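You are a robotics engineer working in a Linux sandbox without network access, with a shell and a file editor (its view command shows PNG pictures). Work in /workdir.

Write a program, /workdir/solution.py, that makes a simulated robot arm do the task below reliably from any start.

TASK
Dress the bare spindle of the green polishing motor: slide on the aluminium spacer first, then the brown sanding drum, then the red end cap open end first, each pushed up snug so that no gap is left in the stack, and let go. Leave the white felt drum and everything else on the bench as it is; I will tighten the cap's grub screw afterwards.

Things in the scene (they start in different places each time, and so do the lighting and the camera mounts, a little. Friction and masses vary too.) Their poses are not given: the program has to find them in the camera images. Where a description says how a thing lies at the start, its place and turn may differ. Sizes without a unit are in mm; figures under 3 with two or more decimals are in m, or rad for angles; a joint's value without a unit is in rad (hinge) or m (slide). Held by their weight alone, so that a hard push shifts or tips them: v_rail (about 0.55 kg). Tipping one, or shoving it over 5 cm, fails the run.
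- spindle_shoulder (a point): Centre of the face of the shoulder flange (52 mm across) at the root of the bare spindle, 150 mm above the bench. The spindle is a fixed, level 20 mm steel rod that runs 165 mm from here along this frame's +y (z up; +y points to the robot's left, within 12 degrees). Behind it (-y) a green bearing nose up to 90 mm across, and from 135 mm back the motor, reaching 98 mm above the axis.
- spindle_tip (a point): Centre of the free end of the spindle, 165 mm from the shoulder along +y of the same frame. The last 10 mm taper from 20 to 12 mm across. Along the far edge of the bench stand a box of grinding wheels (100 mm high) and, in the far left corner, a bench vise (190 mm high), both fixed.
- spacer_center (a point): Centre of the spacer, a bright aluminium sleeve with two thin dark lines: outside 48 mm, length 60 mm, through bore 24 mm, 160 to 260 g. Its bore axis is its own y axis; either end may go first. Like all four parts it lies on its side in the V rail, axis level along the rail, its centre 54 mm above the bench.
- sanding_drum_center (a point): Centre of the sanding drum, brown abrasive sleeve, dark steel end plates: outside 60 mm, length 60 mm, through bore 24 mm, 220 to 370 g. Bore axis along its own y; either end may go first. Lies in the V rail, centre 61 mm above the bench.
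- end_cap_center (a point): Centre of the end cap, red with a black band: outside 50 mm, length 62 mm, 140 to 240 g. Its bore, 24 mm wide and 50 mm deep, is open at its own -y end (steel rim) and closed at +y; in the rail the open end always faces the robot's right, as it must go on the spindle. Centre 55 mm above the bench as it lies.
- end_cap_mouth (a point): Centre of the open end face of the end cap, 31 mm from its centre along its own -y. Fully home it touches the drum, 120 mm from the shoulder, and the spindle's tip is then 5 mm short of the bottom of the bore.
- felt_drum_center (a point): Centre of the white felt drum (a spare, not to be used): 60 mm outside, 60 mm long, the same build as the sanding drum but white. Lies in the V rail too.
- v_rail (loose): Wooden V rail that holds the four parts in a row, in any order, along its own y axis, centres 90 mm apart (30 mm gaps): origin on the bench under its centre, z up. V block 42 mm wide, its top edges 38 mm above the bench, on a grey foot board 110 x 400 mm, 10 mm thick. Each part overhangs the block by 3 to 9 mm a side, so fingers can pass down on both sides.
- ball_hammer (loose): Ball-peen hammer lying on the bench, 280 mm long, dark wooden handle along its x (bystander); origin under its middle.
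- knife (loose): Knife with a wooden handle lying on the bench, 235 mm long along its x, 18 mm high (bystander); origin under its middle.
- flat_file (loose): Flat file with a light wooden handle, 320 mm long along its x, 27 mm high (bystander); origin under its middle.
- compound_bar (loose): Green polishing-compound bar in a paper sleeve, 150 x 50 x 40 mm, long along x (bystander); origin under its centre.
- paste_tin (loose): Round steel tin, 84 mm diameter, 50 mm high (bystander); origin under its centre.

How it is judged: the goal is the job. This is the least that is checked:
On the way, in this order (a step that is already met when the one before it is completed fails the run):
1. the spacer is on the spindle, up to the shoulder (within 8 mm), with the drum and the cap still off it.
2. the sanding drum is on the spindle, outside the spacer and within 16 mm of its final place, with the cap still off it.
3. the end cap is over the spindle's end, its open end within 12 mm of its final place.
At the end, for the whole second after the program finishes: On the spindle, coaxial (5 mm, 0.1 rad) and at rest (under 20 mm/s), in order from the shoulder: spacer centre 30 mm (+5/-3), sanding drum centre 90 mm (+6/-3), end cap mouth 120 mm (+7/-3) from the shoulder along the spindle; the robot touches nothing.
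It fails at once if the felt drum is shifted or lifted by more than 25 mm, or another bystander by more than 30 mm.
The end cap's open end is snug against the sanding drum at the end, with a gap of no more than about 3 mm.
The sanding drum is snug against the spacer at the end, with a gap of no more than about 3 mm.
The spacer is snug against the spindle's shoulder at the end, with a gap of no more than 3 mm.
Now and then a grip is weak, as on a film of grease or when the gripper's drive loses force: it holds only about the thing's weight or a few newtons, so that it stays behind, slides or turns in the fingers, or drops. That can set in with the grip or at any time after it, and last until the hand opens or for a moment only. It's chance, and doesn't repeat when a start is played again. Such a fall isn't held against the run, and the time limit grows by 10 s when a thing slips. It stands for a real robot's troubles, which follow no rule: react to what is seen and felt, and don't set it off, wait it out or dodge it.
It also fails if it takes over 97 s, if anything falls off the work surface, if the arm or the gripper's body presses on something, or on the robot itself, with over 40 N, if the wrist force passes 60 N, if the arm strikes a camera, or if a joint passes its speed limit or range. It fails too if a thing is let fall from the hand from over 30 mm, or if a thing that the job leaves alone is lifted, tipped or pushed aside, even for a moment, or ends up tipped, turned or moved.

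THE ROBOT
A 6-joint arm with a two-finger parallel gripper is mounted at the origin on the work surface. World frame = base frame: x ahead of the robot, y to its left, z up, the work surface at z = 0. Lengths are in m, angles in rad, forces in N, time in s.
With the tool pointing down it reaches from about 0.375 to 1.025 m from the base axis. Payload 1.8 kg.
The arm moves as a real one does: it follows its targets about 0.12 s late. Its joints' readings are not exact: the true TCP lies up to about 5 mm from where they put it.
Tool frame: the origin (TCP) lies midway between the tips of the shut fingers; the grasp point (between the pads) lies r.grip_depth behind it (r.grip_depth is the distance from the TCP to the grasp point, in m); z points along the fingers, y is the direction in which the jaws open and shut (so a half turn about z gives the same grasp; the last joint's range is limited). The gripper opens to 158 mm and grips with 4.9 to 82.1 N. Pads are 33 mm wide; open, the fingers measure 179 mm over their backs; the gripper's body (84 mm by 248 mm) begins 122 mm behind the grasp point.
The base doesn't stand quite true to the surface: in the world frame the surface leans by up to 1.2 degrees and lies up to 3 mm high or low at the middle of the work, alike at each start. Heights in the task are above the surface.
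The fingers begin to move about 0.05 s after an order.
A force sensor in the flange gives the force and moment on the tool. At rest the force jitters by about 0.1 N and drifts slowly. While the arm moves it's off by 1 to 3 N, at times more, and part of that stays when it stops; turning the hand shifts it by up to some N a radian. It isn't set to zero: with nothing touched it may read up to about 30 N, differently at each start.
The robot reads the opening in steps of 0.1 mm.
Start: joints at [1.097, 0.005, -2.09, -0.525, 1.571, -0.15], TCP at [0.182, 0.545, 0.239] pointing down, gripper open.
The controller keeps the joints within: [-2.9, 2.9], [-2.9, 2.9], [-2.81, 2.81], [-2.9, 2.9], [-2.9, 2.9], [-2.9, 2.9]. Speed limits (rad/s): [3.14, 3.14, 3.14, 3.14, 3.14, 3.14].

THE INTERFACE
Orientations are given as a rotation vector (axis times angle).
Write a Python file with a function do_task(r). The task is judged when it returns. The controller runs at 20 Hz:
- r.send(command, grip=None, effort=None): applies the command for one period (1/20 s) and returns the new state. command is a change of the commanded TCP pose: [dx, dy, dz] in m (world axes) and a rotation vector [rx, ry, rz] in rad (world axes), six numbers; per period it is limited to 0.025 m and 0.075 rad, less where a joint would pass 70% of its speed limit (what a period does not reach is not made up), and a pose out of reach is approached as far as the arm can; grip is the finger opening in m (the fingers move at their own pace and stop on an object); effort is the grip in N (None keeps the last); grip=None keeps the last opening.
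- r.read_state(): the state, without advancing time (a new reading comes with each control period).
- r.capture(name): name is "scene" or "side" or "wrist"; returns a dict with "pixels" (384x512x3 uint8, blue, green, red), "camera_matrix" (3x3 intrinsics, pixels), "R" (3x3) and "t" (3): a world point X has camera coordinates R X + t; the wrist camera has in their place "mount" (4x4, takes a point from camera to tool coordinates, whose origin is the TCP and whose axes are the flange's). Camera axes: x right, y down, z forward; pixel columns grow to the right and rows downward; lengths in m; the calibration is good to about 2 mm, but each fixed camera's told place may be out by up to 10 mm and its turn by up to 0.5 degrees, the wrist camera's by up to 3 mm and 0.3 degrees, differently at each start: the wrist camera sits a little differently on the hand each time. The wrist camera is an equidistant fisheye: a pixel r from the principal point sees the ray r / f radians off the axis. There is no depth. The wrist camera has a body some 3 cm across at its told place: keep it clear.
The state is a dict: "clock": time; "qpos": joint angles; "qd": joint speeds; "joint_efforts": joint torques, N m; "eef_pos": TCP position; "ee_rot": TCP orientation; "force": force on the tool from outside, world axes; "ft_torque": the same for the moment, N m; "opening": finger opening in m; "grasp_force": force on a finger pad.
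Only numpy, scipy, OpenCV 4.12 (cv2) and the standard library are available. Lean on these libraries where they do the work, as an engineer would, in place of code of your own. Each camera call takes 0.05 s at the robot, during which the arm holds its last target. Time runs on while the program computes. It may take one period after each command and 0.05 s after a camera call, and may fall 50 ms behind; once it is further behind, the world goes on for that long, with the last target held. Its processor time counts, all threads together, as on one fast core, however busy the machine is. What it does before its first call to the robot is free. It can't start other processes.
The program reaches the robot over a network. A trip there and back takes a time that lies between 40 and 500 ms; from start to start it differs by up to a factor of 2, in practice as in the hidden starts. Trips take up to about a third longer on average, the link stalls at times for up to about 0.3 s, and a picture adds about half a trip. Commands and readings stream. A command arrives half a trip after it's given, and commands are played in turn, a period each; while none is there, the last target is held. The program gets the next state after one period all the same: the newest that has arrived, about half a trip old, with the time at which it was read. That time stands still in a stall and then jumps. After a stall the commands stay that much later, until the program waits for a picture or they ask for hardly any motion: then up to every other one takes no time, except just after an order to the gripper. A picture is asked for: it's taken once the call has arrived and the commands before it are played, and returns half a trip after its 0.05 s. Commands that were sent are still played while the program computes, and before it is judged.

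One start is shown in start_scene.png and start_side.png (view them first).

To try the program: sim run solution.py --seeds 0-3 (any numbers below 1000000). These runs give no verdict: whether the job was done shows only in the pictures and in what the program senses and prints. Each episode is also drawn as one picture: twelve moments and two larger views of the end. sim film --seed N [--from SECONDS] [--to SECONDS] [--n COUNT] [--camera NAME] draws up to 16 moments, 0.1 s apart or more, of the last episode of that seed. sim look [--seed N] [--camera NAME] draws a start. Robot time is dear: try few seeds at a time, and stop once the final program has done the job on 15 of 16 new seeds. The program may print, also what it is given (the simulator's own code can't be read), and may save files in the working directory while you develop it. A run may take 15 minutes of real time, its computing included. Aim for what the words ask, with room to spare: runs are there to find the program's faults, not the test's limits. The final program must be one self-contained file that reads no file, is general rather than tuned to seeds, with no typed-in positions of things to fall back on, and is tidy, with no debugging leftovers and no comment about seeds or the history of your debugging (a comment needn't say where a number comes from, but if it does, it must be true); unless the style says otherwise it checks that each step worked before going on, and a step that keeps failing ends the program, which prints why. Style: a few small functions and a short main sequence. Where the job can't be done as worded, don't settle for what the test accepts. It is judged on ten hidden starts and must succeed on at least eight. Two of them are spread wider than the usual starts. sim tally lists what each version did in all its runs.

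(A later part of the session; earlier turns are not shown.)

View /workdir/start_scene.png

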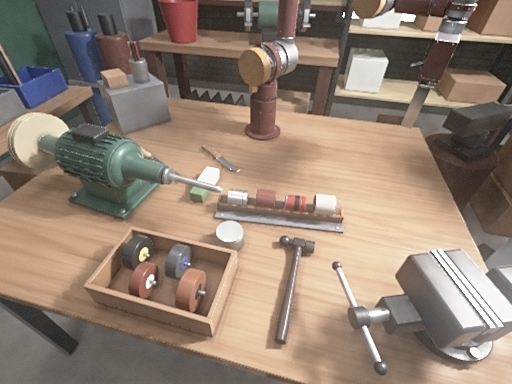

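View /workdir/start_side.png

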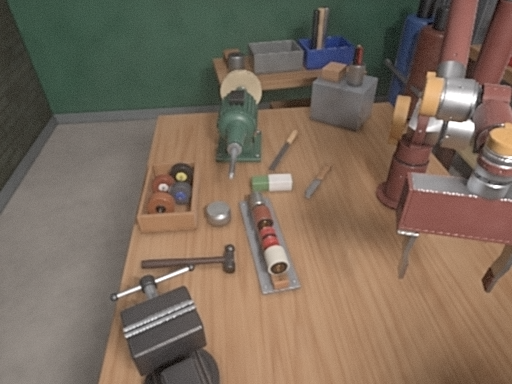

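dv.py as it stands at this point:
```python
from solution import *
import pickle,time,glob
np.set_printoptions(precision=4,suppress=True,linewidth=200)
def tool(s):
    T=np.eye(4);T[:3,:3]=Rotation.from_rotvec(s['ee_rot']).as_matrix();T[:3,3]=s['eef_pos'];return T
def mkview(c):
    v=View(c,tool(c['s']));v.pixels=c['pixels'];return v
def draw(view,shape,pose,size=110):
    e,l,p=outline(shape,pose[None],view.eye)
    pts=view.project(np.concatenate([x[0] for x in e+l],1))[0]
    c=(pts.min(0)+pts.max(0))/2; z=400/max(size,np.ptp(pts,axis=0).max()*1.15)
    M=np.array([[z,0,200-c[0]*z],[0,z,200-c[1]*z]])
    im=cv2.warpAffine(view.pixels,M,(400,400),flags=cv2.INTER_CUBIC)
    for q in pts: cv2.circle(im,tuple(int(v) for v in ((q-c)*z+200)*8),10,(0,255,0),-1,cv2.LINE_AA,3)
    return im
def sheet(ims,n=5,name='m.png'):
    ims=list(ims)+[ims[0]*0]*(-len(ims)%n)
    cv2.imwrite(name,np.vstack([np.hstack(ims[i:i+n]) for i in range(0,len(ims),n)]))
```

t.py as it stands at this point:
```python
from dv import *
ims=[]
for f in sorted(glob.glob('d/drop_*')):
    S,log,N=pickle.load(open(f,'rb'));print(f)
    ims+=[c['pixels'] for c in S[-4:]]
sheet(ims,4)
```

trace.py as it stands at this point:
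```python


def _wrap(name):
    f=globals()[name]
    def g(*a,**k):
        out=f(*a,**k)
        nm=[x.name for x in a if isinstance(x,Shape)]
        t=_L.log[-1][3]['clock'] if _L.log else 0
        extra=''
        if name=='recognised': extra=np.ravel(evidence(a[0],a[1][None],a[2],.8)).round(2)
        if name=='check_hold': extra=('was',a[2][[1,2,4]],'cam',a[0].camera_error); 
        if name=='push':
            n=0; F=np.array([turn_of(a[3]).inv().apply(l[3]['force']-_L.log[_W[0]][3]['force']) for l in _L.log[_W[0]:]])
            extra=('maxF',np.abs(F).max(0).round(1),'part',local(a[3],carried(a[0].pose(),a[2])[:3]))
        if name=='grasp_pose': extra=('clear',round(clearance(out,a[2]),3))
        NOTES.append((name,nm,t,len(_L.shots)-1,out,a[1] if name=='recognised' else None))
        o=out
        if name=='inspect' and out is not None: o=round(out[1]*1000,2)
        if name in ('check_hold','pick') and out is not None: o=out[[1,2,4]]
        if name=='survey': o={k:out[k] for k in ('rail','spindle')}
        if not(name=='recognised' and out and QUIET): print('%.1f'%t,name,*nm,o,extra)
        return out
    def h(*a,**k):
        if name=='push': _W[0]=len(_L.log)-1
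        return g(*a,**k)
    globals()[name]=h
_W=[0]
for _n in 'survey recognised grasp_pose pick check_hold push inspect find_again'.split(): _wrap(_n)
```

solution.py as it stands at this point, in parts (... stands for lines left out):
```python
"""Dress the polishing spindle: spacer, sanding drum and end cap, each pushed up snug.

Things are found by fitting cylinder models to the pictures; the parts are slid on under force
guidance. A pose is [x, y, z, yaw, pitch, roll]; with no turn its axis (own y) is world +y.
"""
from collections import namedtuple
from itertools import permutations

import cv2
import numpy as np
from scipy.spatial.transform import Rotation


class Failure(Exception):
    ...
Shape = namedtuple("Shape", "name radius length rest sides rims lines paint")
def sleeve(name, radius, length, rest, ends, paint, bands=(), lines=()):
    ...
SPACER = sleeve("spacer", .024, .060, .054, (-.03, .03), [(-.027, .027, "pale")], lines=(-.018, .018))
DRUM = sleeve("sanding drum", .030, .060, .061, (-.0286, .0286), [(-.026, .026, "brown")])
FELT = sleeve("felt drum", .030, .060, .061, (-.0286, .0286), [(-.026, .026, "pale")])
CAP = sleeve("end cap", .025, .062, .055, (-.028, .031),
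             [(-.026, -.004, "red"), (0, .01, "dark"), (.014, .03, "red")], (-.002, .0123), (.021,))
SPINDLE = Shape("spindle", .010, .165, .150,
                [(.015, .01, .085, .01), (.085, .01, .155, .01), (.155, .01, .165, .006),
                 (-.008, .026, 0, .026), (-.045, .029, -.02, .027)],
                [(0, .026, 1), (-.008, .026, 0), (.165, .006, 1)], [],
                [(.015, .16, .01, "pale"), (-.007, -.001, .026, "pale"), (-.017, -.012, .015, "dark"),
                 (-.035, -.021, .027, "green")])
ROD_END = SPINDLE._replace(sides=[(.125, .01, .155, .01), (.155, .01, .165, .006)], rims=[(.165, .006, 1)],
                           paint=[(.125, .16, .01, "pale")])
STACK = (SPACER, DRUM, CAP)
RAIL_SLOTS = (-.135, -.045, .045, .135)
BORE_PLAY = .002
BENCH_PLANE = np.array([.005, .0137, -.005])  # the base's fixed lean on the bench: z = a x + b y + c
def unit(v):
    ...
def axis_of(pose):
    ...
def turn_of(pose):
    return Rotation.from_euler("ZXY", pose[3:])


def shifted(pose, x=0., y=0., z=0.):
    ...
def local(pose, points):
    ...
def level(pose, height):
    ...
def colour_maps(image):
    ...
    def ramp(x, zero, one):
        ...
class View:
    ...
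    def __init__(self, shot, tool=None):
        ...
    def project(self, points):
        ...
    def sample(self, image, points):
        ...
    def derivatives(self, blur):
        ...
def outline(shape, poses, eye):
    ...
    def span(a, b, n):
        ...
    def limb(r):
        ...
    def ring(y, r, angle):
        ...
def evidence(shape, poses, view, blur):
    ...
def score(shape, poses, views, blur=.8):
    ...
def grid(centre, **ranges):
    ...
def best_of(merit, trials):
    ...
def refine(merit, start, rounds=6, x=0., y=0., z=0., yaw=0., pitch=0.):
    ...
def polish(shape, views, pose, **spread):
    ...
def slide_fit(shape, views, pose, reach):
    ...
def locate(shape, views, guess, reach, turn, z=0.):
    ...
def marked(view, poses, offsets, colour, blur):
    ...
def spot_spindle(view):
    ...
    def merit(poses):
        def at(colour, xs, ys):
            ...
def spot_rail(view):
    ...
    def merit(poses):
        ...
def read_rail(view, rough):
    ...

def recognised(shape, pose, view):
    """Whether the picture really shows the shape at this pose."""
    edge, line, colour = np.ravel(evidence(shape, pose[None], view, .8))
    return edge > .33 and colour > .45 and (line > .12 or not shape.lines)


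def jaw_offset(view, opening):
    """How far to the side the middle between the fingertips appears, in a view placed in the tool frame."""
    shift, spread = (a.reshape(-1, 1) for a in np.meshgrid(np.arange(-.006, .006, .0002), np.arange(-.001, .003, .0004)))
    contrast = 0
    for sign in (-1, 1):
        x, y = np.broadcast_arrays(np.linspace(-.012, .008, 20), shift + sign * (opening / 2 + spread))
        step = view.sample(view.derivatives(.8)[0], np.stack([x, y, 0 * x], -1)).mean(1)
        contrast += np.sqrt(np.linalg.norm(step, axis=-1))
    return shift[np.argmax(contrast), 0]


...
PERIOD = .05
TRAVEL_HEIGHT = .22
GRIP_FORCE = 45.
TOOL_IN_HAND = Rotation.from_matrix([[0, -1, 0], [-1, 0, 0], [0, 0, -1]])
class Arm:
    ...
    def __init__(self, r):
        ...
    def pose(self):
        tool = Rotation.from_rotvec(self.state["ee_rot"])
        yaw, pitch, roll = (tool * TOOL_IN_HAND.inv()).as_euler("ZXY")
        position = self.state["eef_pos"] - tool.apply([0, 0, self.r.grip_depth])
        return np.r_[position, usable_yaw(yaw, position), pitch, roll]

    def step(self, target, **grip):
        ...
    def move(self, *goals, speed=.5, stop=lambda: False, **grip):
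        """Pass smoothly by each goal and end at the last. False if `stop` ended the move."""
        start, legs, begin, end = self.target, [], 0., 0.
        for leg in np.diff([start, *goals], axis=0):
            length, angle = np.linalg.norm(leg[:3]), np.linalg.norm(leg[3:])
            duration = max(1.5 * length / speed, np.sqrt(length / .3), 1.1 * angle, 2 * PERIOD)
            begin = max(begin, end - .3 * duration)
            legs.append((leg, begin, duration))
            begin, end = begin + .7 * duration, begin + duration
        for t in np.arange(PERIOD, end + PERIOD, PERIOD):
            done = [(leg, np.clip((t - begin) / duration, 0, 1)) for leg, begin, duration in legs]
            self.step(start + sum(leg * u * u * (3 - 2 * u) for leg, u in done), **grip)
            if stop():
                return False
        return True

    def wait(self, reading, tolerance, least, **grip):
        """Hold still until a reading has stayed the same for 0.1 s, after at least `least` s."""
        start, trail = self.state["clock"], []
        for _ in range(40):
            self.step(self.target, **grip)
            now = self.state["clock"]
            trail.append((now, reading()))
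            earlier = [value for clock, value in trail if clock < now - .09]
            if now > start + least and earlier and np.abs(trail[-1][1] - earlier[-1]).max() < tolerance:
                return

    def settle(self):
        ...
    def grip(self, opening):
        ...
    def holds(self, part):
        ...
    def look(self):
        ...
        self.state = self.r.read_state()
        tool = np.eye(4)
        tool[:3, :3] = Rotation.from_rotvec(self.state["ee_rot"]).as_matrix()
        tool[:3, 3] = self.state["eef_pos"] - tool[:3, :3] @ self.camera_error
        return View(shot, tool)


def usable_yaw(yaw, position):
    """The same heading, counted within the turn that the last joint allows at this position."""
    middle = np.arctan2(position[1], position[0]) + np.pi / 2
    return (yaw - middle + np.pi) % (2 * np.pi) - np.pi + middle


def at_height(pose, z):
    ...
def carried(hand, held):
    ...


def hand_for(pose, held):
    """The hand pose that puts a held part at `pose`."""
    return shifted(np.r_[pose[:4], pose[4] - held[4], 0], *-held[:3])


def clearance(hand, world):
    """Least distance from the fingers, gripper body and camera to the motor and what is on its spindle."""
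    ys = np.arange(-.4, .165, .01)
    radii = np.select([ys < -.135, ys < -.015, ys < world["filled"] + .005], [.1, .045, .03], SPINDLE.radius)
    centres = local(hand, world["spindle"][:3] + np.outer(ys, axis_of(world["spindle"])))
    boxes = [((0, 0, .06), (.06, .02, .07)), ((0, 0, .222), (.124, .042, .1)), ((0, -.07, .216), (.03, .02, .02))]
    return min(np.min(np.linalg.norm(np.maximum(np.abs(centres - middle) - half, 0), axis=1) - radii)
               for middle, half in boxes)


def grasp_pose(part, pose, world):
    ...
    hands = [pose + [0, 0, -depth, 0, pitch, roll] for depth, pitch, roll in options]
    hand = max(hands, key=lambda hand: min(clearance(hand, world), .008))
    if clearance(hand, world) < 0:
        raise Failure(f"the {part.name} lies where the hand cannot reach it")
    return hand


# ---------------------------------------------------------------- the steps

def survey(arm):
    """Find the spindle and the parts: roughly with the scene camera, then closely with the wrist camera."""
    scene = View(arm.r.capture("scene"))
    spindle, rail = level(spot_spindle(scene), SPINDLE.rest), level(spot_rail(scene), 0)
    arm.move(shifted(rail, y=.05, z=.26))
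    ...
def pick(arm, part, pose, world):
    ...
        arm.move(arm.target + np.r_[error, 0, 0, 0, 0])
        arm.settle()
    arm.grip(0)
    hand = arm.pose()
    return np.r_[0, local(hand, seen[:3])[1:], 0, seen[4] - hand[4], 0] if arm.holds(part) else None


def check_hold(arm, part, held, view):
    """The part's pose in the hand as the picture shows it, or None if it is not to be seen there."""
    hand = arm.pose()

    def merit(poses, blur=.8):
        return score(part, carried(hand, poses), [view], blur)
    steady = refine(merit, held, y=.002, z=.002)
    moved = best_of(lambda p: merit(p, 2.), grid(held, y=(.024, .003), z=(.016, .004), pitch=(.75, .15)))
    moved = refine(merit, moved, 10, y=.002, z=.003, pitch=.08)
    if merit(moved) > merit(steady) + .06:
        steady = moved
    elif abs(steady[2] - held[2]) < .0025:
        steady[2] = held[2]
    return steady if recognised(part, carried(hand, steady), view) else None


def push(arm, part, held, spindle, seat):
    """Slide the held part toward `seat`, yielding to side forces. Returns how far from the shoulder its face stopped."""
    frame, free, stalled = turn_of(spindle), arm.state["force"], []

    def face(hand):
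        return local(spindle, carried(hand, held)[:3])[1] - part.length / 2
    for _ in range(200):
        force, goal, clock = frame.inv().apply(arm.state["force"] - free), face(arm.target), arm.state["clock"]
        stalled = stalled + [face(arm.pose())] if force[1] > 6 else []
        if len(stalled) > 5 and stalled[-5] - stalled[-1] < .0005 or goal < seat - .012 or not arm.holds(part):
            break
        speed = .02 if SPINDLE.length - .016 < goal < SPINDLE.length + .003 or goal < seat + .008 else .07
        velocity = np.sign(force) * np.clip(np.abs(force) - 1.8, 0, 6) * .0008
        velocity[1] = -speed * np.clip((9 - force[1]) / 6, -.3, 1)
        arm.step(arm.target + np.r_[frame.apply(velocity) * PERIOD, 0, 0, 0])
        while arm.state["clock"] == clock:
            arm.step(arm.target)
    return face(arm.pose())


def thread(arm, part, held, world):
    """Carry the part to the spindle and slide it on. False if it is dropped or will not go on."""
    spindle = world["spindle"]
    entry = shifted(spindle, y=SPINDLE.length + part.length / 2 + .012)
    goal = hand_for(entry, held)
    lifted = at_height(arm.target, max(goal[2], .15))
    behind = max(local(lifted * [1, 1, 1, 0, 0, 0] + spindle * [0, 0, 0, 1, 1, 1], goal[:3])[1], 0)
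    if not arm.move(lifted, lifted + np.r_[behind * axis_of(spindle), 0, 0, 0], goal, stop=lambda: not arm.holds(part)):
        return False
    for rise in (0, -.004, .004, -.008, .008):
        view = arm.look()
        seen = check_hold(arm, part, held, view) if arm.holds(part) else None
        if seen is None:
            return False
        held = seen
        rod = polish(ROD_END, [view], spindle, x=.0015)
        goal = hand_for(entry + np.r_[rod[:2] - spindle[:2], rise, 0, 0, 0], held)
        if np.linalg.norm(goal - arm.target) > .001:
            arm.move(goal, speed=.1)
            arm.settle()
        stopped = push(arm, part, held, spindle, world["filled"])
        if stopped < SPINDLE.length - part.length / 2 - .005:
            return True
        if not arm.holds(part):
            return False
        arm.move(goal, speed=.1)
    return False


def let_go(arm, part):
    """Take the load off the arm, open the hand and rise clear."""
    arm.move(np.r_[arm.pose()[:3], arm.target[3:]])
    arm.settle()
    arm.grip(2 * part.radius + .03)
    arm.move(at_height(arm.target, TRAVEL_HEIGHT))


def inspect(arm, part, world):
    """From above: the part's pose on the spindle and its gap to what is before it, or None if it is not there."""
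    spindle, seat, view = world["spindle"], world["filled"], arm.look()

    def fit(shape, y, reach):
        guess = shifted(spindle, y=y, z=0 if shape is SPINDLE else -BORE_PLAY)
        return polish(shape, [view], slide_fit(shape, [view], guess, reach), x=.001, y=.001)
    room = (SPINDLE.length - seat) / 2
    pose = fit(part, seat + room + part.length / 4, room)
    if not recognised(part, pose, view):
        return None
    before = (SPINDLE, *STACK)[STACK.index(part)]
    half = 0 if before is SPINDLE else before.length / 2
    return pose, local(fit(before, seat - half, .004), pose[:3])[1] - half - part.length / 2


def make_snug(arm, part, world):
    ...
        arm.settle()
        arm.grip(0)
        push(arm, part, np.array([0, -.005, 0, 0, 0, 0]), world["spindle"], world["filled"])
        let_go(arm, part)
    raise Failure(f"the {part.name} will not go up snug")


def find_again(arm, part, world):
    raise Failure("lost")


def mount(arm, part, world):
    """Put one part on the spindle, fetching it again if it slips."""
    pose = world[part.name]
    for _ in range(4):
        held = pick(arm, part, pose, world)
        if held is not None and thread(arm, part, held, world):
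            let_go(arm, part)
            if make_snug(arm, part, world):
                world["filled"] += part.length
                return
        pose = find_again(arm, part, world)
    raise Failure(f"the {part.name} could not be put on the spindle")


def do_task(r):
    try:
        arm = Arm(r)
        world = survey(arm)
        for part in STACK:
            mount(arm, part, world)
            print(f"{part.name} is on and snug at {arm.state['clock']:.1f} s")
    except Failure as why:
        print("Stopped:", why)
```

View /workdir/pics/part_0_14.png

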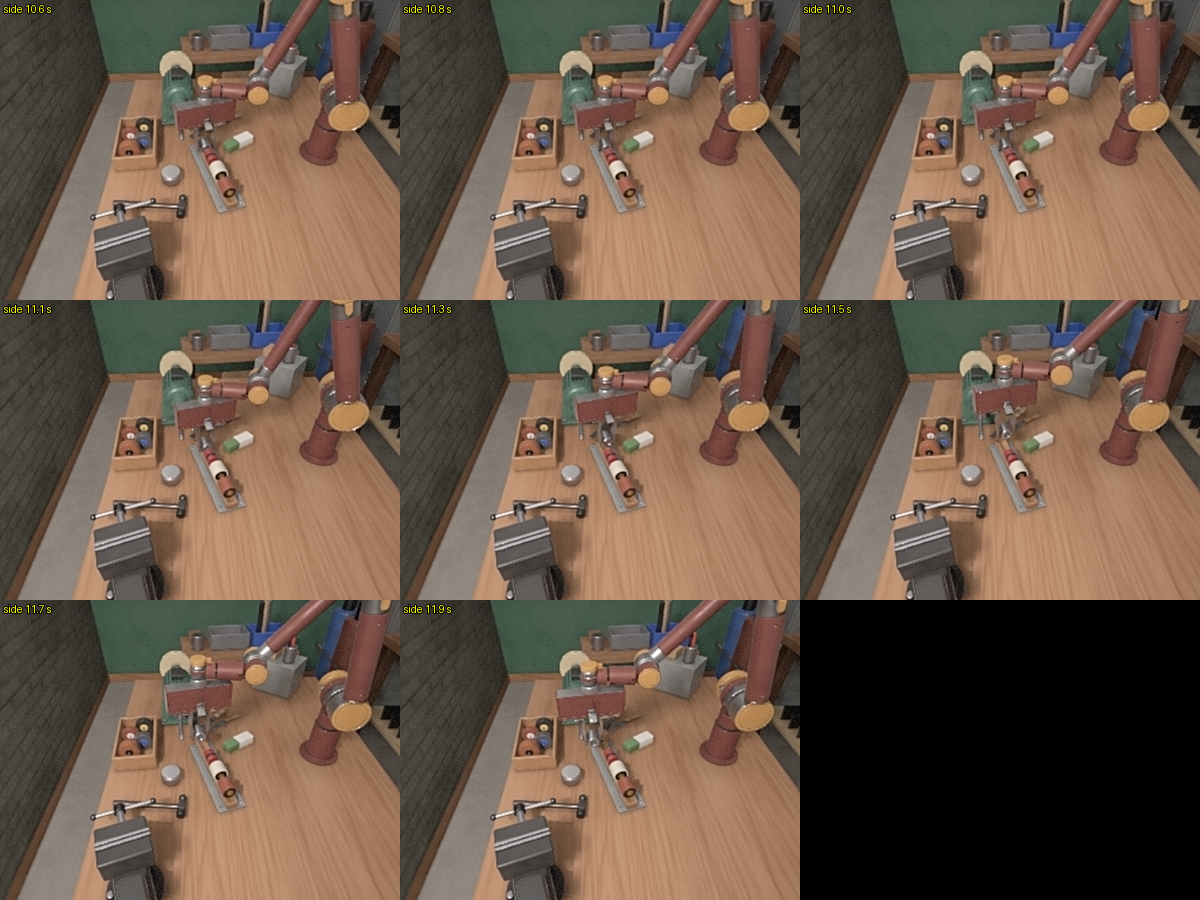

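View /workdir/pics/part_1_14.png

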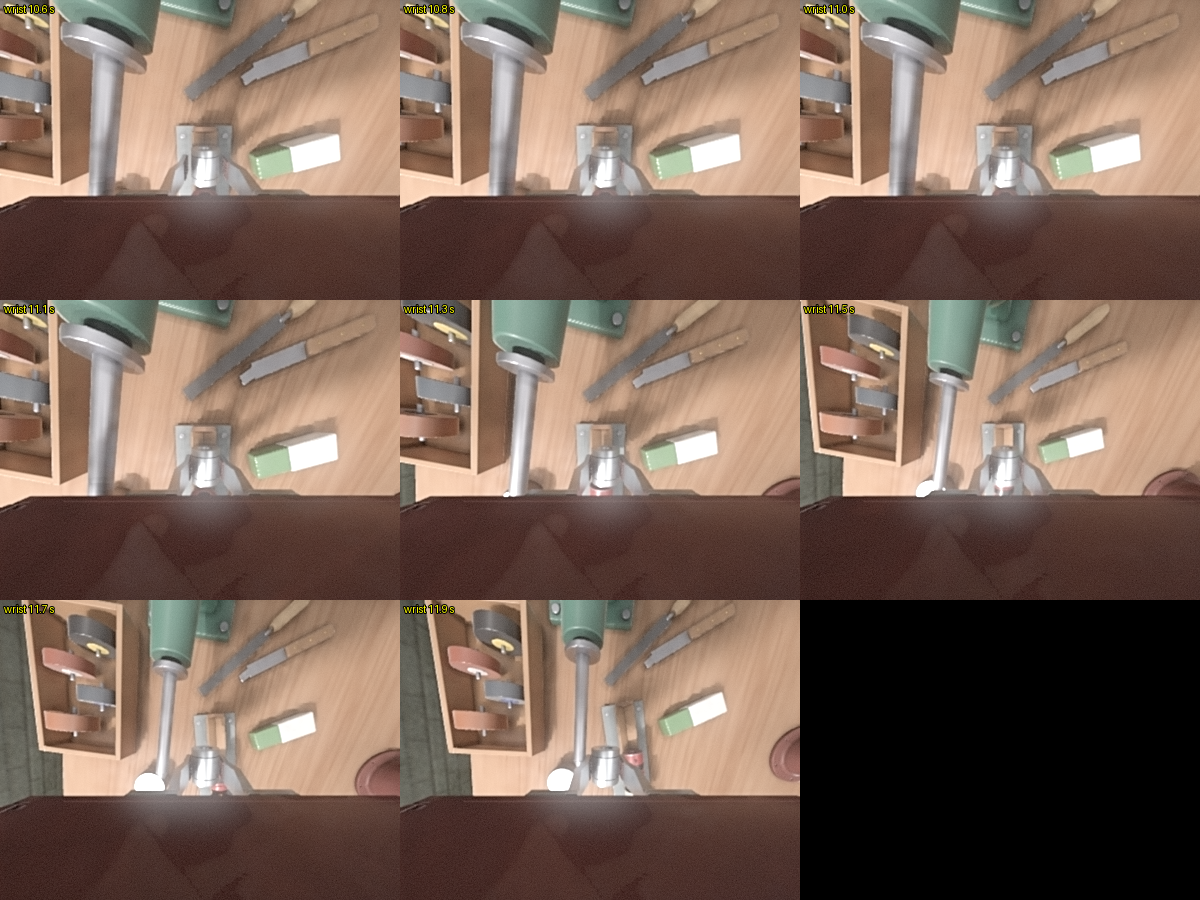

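```bash
cd /workdir; python3 - <<'E'
s=open('solution.py').read()
s=s.replace('''    return Rotation.from_euler("ZXY", pose[3:])''','''    return Rotation.from_euler("ZYX", pose[[3, 5, 4]])''')
s=s.replace('''yaw, pitch, roll = (tool * TOOL_IN_HAND.inv()).as_euler("ZXY")''','''yaw, roll, pitch = (tool * TOOL_IN_HAND.inv()).as_euler("ZYX")''')
s=s.replace("from itertools import permutations","from itertools import permutations, product")
s=s.replace('''def jaw_offset(''','''def spot_part(part, view, around):
    """Where a wrist picture shows the part lying loose, at any heading, or None."""
    spots = grid(level(np.r_[around[:3], 0], part.radius + .012), x=(.3, .005), y=(.3, .005))
    spots = spots[marked(view, spots, [(0, 0, 0)], part.paint[0][3], 6.)[:, 0] > .4]
    if not len(spots):
        return None
    yaws = np.arange(-np.pi / 2, np.pi * (1.5 if part is CAP else .5), .2)
    merits = np.array([np.prod(np.add(evidence(part, spots + [0, 0, 0, yaw, 0, 0], view, 1.5), .05), 0) for yaw in yaws])
    spots[:, 3], merits, fits = yaws[merits.argmax(0)], merits.max(0), []
    for _ in range(4):
        best = spots[np.argmax(merits)]
        merits[np.linalg.norm(spots[:, :2] - best[:2], axis=1) < .03] = 0
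        fits.append(polish(part, [view], best, x=.003, y=.003, z=.012, yaw=.1))
    fits = [pose for pose in fits if recognised(part, pose, view)]
    return best_of(lambda p: score(part, p, [view]), np.array(fits)) if fits else None


def jaw_offset(''')
s=s.replace('''            length, angle = np.linalg.norm(leg[:3]), np.linalg.norm(leg[3:])
            duration = max(1.5 * length / speed, np.sqrt(length / .3), 1.1 * angle, 2 * PERIOD)
''','''            length, angle = np.linalg.norm(leg[:3]), np.linalg.norm(leg[3:])
            duration = max(1.5 * length / speed, np.sqrt(length / .3), 1.1 * angle, PERIOD)
''')
s=s.replace('''    def wait(self''','''    def feel_down(self, goal):
        """Sink slowly to a pose below. False if something is met on the way."""
        self.settle()
        free = self.state["force"]
        for pose in np.linspace(self.target, goal, int((self.target[2] - goal[2]) / (.016 * PERIOD)) + 2):
            if np.linalg.norm(self.state["force"] - free) > 5:
                self.step(self.pose() + [0, 0, .001, 0, 0, 0])
                return False
            self.step(pose)
        return True

    def wait(self''')
a=s.index('def clearance(');b=s.index('# ---------------------------------------------------------------- the steps')
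s=s[:a]+'''def clearance(hands, world):
    """Least distance from the held part, fingers, gripper body and camera to the motor and its spindle."""
    ys = np.arange(-.4, SPINDLE.length, .01)
    radii = np.select([ys < -.135, ys < -.015, ys < world["filled"]], [.1, .045, .03], SPINDLE.radius)
    balls = world["spindle"][:3] + np.outer(ys, axis_of(world["spindle"]))
    centres = np.array([local(hand, balls) for hand in hands])
    boxes = [((0, 0, 0), (.03, .031, .03)), ((0, 0, .06), (.054, .02, .07)),
             ((0, 0, .222), (.124, .042, .1)), ((0, -.07, .216), (.03, .02, .02))]
    return min(np.min(np.linalg.norm(np.maximum(np.abs(centres - middle) - half, 0), axis=-1) - radii)
               for middle, half in boxes)


def backed_off(hand, spindle):
    """The hand moved along the spindle's direction, if need be, until it is well beyond the tip."""
    short = max(SPINDLE.length + .06 - local(spindle, hand[:3])[1], 0)
    return hand + np.r_[short * axis_of(spindle), 0, 0, 0]


def plan_grasp(part, pose, world):
    """Hand poses from a grip on the part out into the open: upright if there is room, else leaning clear."""
    height, routes = pose[2] - level(pose, 0)[2], []
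    in_rail = abs(height - part.rest) < .002
    leans = product((0, -.25, .25, -.45, .45, -.65, .65), (0, -.12, .12))
    for (pitch, roll), depth, lift in product(sorted(leans, key=np.linalg.norm), (.006, 0), (.15, .095)):
        below = .0115 * np.cos(pitch) + .0165 * abs(np.sin(pitch)) + .045 * abs(roll)  # the fingers' lowest corner
        if in_rail and (lift < .15 or depth and (pitch or roll)):
            continue
        hand = pose + [0, 0, -min(depth, height - below - .004), 0, pitch, roll]
        out = backed_off(at_height(hand, lift), world["spindle"])
        route = [hand, at_height(hand, lift), out, at_height(out, .15)]
        routes.append((clearance(np.linspace(route[:-1], route[1:], 6).reshape(-1, 6), world), route))
        if routes[-1][0] > .008:
            break
    room, route = max(routes, key=lambda option: option[0])
    if room < .002:
        raise Failure(f"the {part.name} lies where the hand cannot reach it")
    return route


'''+s[b:]
a=s.index('def pick(');b=s.index('def check_hold')
s=s[:a]+'''def close_on(arm, part, pose, hand):
    """With the fingers round the part, centre on it and grip. Returns its pose in the hand, or None."""
    view = arm.look()
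    seen = polish(part, [view], pose, x=.002, y=.002, z=.003, yaw=.02)
    if not recognised(part, seen, view):
        return None
    if abs(seen[2] - pose[2]) < .006:  # it rests at its known height, so the difference is the camera's
        arm.camera_error[2] -= seen[2] - pose[2]
        seen[2] = pose[2]
    error = (hand + seen - pose - arm.pose()) * [1, 1, 0, 1, 0, 0]
    if np.linalg.norm(error[:2]) > .001:
        arm.move(arm.target + error)
        arm.settle()
    arm.grip(0)
    hand = arm.pose()
    return np.r_[0, local(hand, seen[:3])[1:], 0, seen[4] - hand[4], 0] if arm.holds(part) else None


def pick(arm, part, pose, world):
    """Grip the part and lift it into the open. Returns its pose in the hand, or None if it is not held."""
    hand, above, *way_out = route = plan_grasp(part, pose, world)
    approach = [at_height(route[-1], TRAVEL_HEIGHT), way_out[0], above]
    if abs(local(world["rail"], pose[:3])[0]) < .006 and abs(pose[2] - level(pose, part.rest)[2]) < .002:
        opening = 2 * part.radius + .026
        arrived = arm.move(*approach, grip=opening) and arm.move(hand, speed=.25)
    else:
        opening = 2 * part.radius + .016
        arm.move(*approach, at_height(hand, min(above[2], hand[2] + .085)), grip=opening)
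        arrived = arm.feel_down(hand)
    held = close_on(arm, part, pose, hand) if arrived else None
    if held is None:
        arm.grip(opening)
    arm.move(*(route[1:] + (arm.target - hand) * [1, 1, 0, 1, 0, 0]))
    return held if arm.holds(part) else None


'''+s[b:]
a=s.index('def thread(');b=s.index('def inspect')
s=s[:a]+'''def thread(arm, part, held, world):
    """Carry the part to the spindle and slide it on. True once it is seen in the hand and well on the rod."""
    spindle, rod = world["spindle"], None
    entry = shifted(spindle, y=SPINDLE.length + part.length / 2 + .012)
    arm.move(hand_for(entry, held), stop=lambda: not arm.holds(part))
    for rise in (0, -.004, .004, -.008, .008, None):
        view = arm.look()
        held = check_hold(arm, part, held, view) if arm.holds(part) else None
        if held is None:
            return False
        out = local(entry, carried(arm.pose(), held)[:3])[1]
        if out < -.04 or rise is None:
            return out < -.04
        rod = polish(ROD_END, [view], spindle, x=.0015) if rod is None else rod
        goal = hand_for(entry + np.r_[rod[:2] - spindle[:2], rise, 0, 0, 0], held)
        if np.linalg.norm(goal - arm.target) > .001:
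            back = max(local(spindle, goal[:3])[1] - local(spindle, arm.target[:3])[1], 0)
            arm.move(arm.target + np.r_[back * axis_of(spindle), 0, 0, 0], goal, speed=.1)
            arm.settle()
        push(arm, part, held, spindle, world["filled"])


def let_go(arm, part):
    """Take the load off the arm, open the hand and rise clear."""
    arm.move(np.r_[arm.pose()[:3], arm.target[3:]])
    arm.settle()
    arm.grip(2 * part.radius + .03)
    arm.move(at_height(arm.target, TRAVEL_HEIGHT) * [1, 1, 1, 1, 0, 0])


def put_back(arm, part, world):
    """Lay a badly held part down in its place in the rail."""
    hand, above, *way_out = plan_grasp(part, world[part.name], world)
    arm.move(backed_off(arm.target, world["spindle"]), speed=.08)
    arm.move(*way_out[::-1], above, at_height(hand, hand[2] + .04), speed=.3)
    arm.feel_down(hand)
    let_go(arm, part)


'''+s[b:]
s=s.replace('''    """Slide the held part toward `seat`, yielding to side forces. Returns how far from the shoulder its face stopped."""''','''    """Slide the held part along the spindle, yielding to side forces, until it is stopped, lost or past `seat`."""''')
s=s.replace('''    return face(arm.pose())
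''','')
a=s.index('def find_again(');b=s.index('def do_task')
s=s[:a]+'''def find_again(arm, part, world):
    """Look for a part that has left the hand, from several places if need be, and return how it lies."""
    centre = np.r_[arm.target[:2], .28, 0, 0, 0]
    arm.move(at_height(arm.target, centre[2]), grip=.158)
    for x, y in ((0, .03), (-.12, -.05), (.12, .1), (0, .2), (0, -.12)):
        arm.move(shifted(centre, x, y))
        first = arm.look()
        rough = spot_part(part, first, centre)
        if rough is None:
            continue
        side = .08 if rough[0] > first.eye[0] else -.08
        arm.move(np.r_[rough[0] + side, rough[1] + .05, .25, 0, 0, 0])
        views, ray, fits = [arm.look(), first], rough[:3] - first.eye, []
        for height in (part.rest, *(part.radius + np.array([0, .01, .02, .04, .05]))):
            point = rough[:3] + ray * (level(rough, height)[2] - rough[2]) / ray[2]
            fits.append(level(polish(part, views, level(np.r_[point, rough[3]], height), x=.002, y=.002, yaw=.04), height))
        pose = best_of(lambda p: score(part, p, views), np.array(fits))
        if recognised(part, pose, views[0]):
            pose[3] = usable_yaw(pose[3], pose[:3], 2.8)
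            return pose
    raise Failure(f"the {part.name} slipped and cannot be found")


def mount(arm, part, world):
    """Put one part on the spindle, fetching it again if it slips."""
    for attempt in range(4):
        held = pick(arm, part, find_again(arm, part, world) if attempt else world[part.name], world)
        if held is not None and thread(arm, part, held, world):
            let_go(arm, part)
        else:
            print(f"The {part.name} did not go on at try {attempt + 1}.")
            arm.settle()
            (put_back if held is not None and arm.state["opening"] > .03 else let_go)(arm, part)
        if held is not None and make_snug(arm, part, world):
            world["filled"] += part.length
            return
    raise Failure(f"the {part.name} could not be put on the spindle")


'''+s[b:]
s=s.replace('''def usable_yaw(yaw, position):''','''def usable_yaw(yaw, position, limit=np.pi):''').replace('''    return (yaw - middle + np.pi) % (2 * np.pi) - np.pi + middle''','''    return middle + np.clip((yaw - middle + np.pi) % (2 * np.pi) - np.pi, -limit, limit)''')
open('solution.py','w').write(s)
t=open('trace.py').read()
t=t.replace("if name=='grasp_pose': extra=('clear',round(clearance(out,a[2]),3))","if name=='plan_grasp': extra=('lift',out[1][2],'clear',round(clearance(out,a[2]),3))")
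t=t.replace("grasp_pose pick","plan_grasp spot_part put_back close_on").replace("'check_hold','pick'","'check_hold','close_on'").replace("        if name=='survey'","        if name=='plan_grasp': o=out[0]\n        if name=='survey'")
open('trace.py','w').write(t)
E
cat > t.py <<'E'
from dv import *
ims=[]
for f in sorted(glob.glob('d/drop_*')):
    S,log,N=pickle.load(open(f,'rb'));print(f)
    world=[n[1] for n in N if n[0]=='world'][0]
    for c in S[-4:-2]:
        v=mkview(c)
        for P in STACK:
            t=time.time();p=spot_part(P,v,np.r_[c['s']['eef_pos'],0,0,0])
            if p is None: print(P.name,None,time.time()-t);ims.append(np.zeros((400,400,3),np.uint8));continue
            print(P.name,p,np.ravel(evidence(P,p[None],v,.8)).round(2),round(time.time()-t,2));ims.append(draw(v,P,p))
            world['filled']=.06*STACK.index(P)
            try: r=plan_grasp(P,level(p,P.radius),world);print('    plan',r[0][4:],r[1][2],local(world['spindle'],p[:3]))
            except Failure as e: print('    ',e,local(world['spindle'],p[:3]))
sheet(ims,6)
E
OMP_NUM_THREADS=1 python3 t.py
```

View /workdir/m.png

```text
d/drop_1513.pkl
spacer [0.5774 0.092  0.0679 0.0974 0.0137 0.    ] [0.42 0.49 1.  ] 3.08
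    plan [-0.2369  0.    ] 0.095 [-0.0082  0.2019 -0.0813]
sanding drum [0.3476 0.1457 0.0281 1.321  0.0137 0.    ] [0.33 0.   0.97] 3.97
    plan [-0.0015  0.    ] 0.15 [-0.2368  0.2601 -0.1219]
end cap [ 0.6581  0.1179 -0.005   0.2331  0.0137  0.    ] [0.6  0.37 0.96] 1.06
    plan [-0.2378  0.    ] 0.15 [ 0.0731  0.2249 -0.1545]
spacer [0.5755 0.084  0.0617 0.1001 0.0137 0.    ] [0.42 0.45 0.98] 2.33
    plan [-0.2369  0.    ] 0.095 [-0.0103  0.1938 -0.0874]
sanding drum [0.7143 0.136  0.0297 1.3722 0.0137 0.    ] [0.39 0.   1.  ] 2.35
    plan [-0.0022  0.    ] 0.15 [ 0.1296  0.2422 -0.12  ]
end cap [0.6494 0.1057 0.0207 0.2026 0.0137 0.    ] [0.55 0.34 0.99] 0.63
    plan [-0.2376  0.    ] 0.15 [ 0.0641  0.2133 -0.1287]
d/drop_2342.pkl
spacer [ 0.5064  0.0842  0.0163 -0.1997  0.0137  0.    ] [0.44 0.43 0.88] 4.9
    plan [ 0.0144 -0.12  ] 0.15 [-0.1154  0.2292 -0.133 ]
sanding drum [ 0.6679  0.0305  0.0049 -1.3055  0.0137  0.    ] [0.45 0.   0.83] 3.12
    plan [-0.2416  0.    ] 0.095 [ 0.0418  0.1639 -0.1436]
end cap [ 0.5464 -0.0418 -0.0065  4.5628  0.0137  0.    ] [0.61 0.48 0.94] 0.83
    plan [0.0029 0.    ] 0.15 [-0.0846  0.1003 -0.1541]
spacer [ 0.5049  0.079   0.0114 -0.2626  0.0137  0.    ] [0.4  0.41 0.99] 1.93
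    plan [ 0.0145 -0.12  ] 0.15 [-0.1174  0.224  -0.1379]
sanding drum [0.3524 0.4253 0.0292 1.0195 0.0137 0.    ] [0.33 0.   0.91] 2.84
    plan [0.0029 0.    ] 0.15 [-0.2447  0.5805 -0.1248]
end cap None 0.011555194854736328
d/drop_2385.pkl
spacer [ 0.8591 -0.1295  0.0361 -1.5671  0.0137  0.    ] [0.47 0.19 0.88] 4.01
    plan [0.0051 0.    ] 0.15 [ 0.2096 -0.0163 -0.1101]
sanding drum [0.3686 0.1306 0.046  1.0724 0.0137 0.    ] [0.34 0.   0.8 ] 1.13
    plan [0.0022 0.    ] 0.15 [-0.2522  0.2919 -0.1042]
end cap [0.5704 0.0924 0.002  0.3877 0.0137 0.    ] [0.6  0.37 0.95] 0.75
    plan [0.0108 0.    ] 0.15 [-0.0553  0.233  -0.1475]
spacer [ 0.5397  0.2797  0.0228 -0.0246  0.0137  0.    ] [0.5  0.48 1.  ] 1.91
    plan [0.0138 0.    ] 0.15 [-0.0671  0.4227 -0.1291]
sanding drum [0.3877 0.3007 0.0523 0.3982 0.0137 0.    ] [0.52 0.   1.  ] 2.63
    plan [0.0107 0.    ] 0.15 [-0.2162  0.4592 -0.1002]
end cap [0.5681 0.0795 0.0084 0.4198 0.0137 0.    ] [0.62 0.32 0.99] 1.05
    plan [0.0105 0.    ] 0.15 [-0.0589  0.2205 -0.1409]
d/drop_6721.pkl
spacer [0.5225 0.0674 0.0158 0.5197 0.0137 0.    ] [0.48 0.4  1.  ] 3.42
    plan [0.0094 0.    ] 0.15 [-0.0902  0.2169 -0.1331]
sanding drum [ 0.6119  0.0733  0.0162 -1.5822  0.0137  0.    ] [0.46 0.   1.  ] 1.11
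    plan [0.4548 0.    ] 0.15 [-0.001   0.2247 -0.1329]
end cap [ 0.7485 -0.0007 -0.0029  0.0988  0.0137  0.    ] [0.61 0.29 0.97] 0.64
    plan [-0.2369  0.12  ] 0.15 [ 0.1372  0.1534 -0.151 ]
spacer [ 0.5028  0.4116 -0.0862 -0.1914  0.0137  0.    ] [0.39 0.31 0.99] 1.48
    plan [0.0144 0.    ] 0.15 [-0.1173  0.5593 -0.2399]
sanding drum [ 0.6105  0.044  -0.0046 -1.6539  0.0137  0.    ] [0.43 0.   1.  ] 1.77
     the sanding drum lies where the hand cannot reach it [-0.0018  0.1951 -0.1533]
end cap None 0.5011618137359619
```

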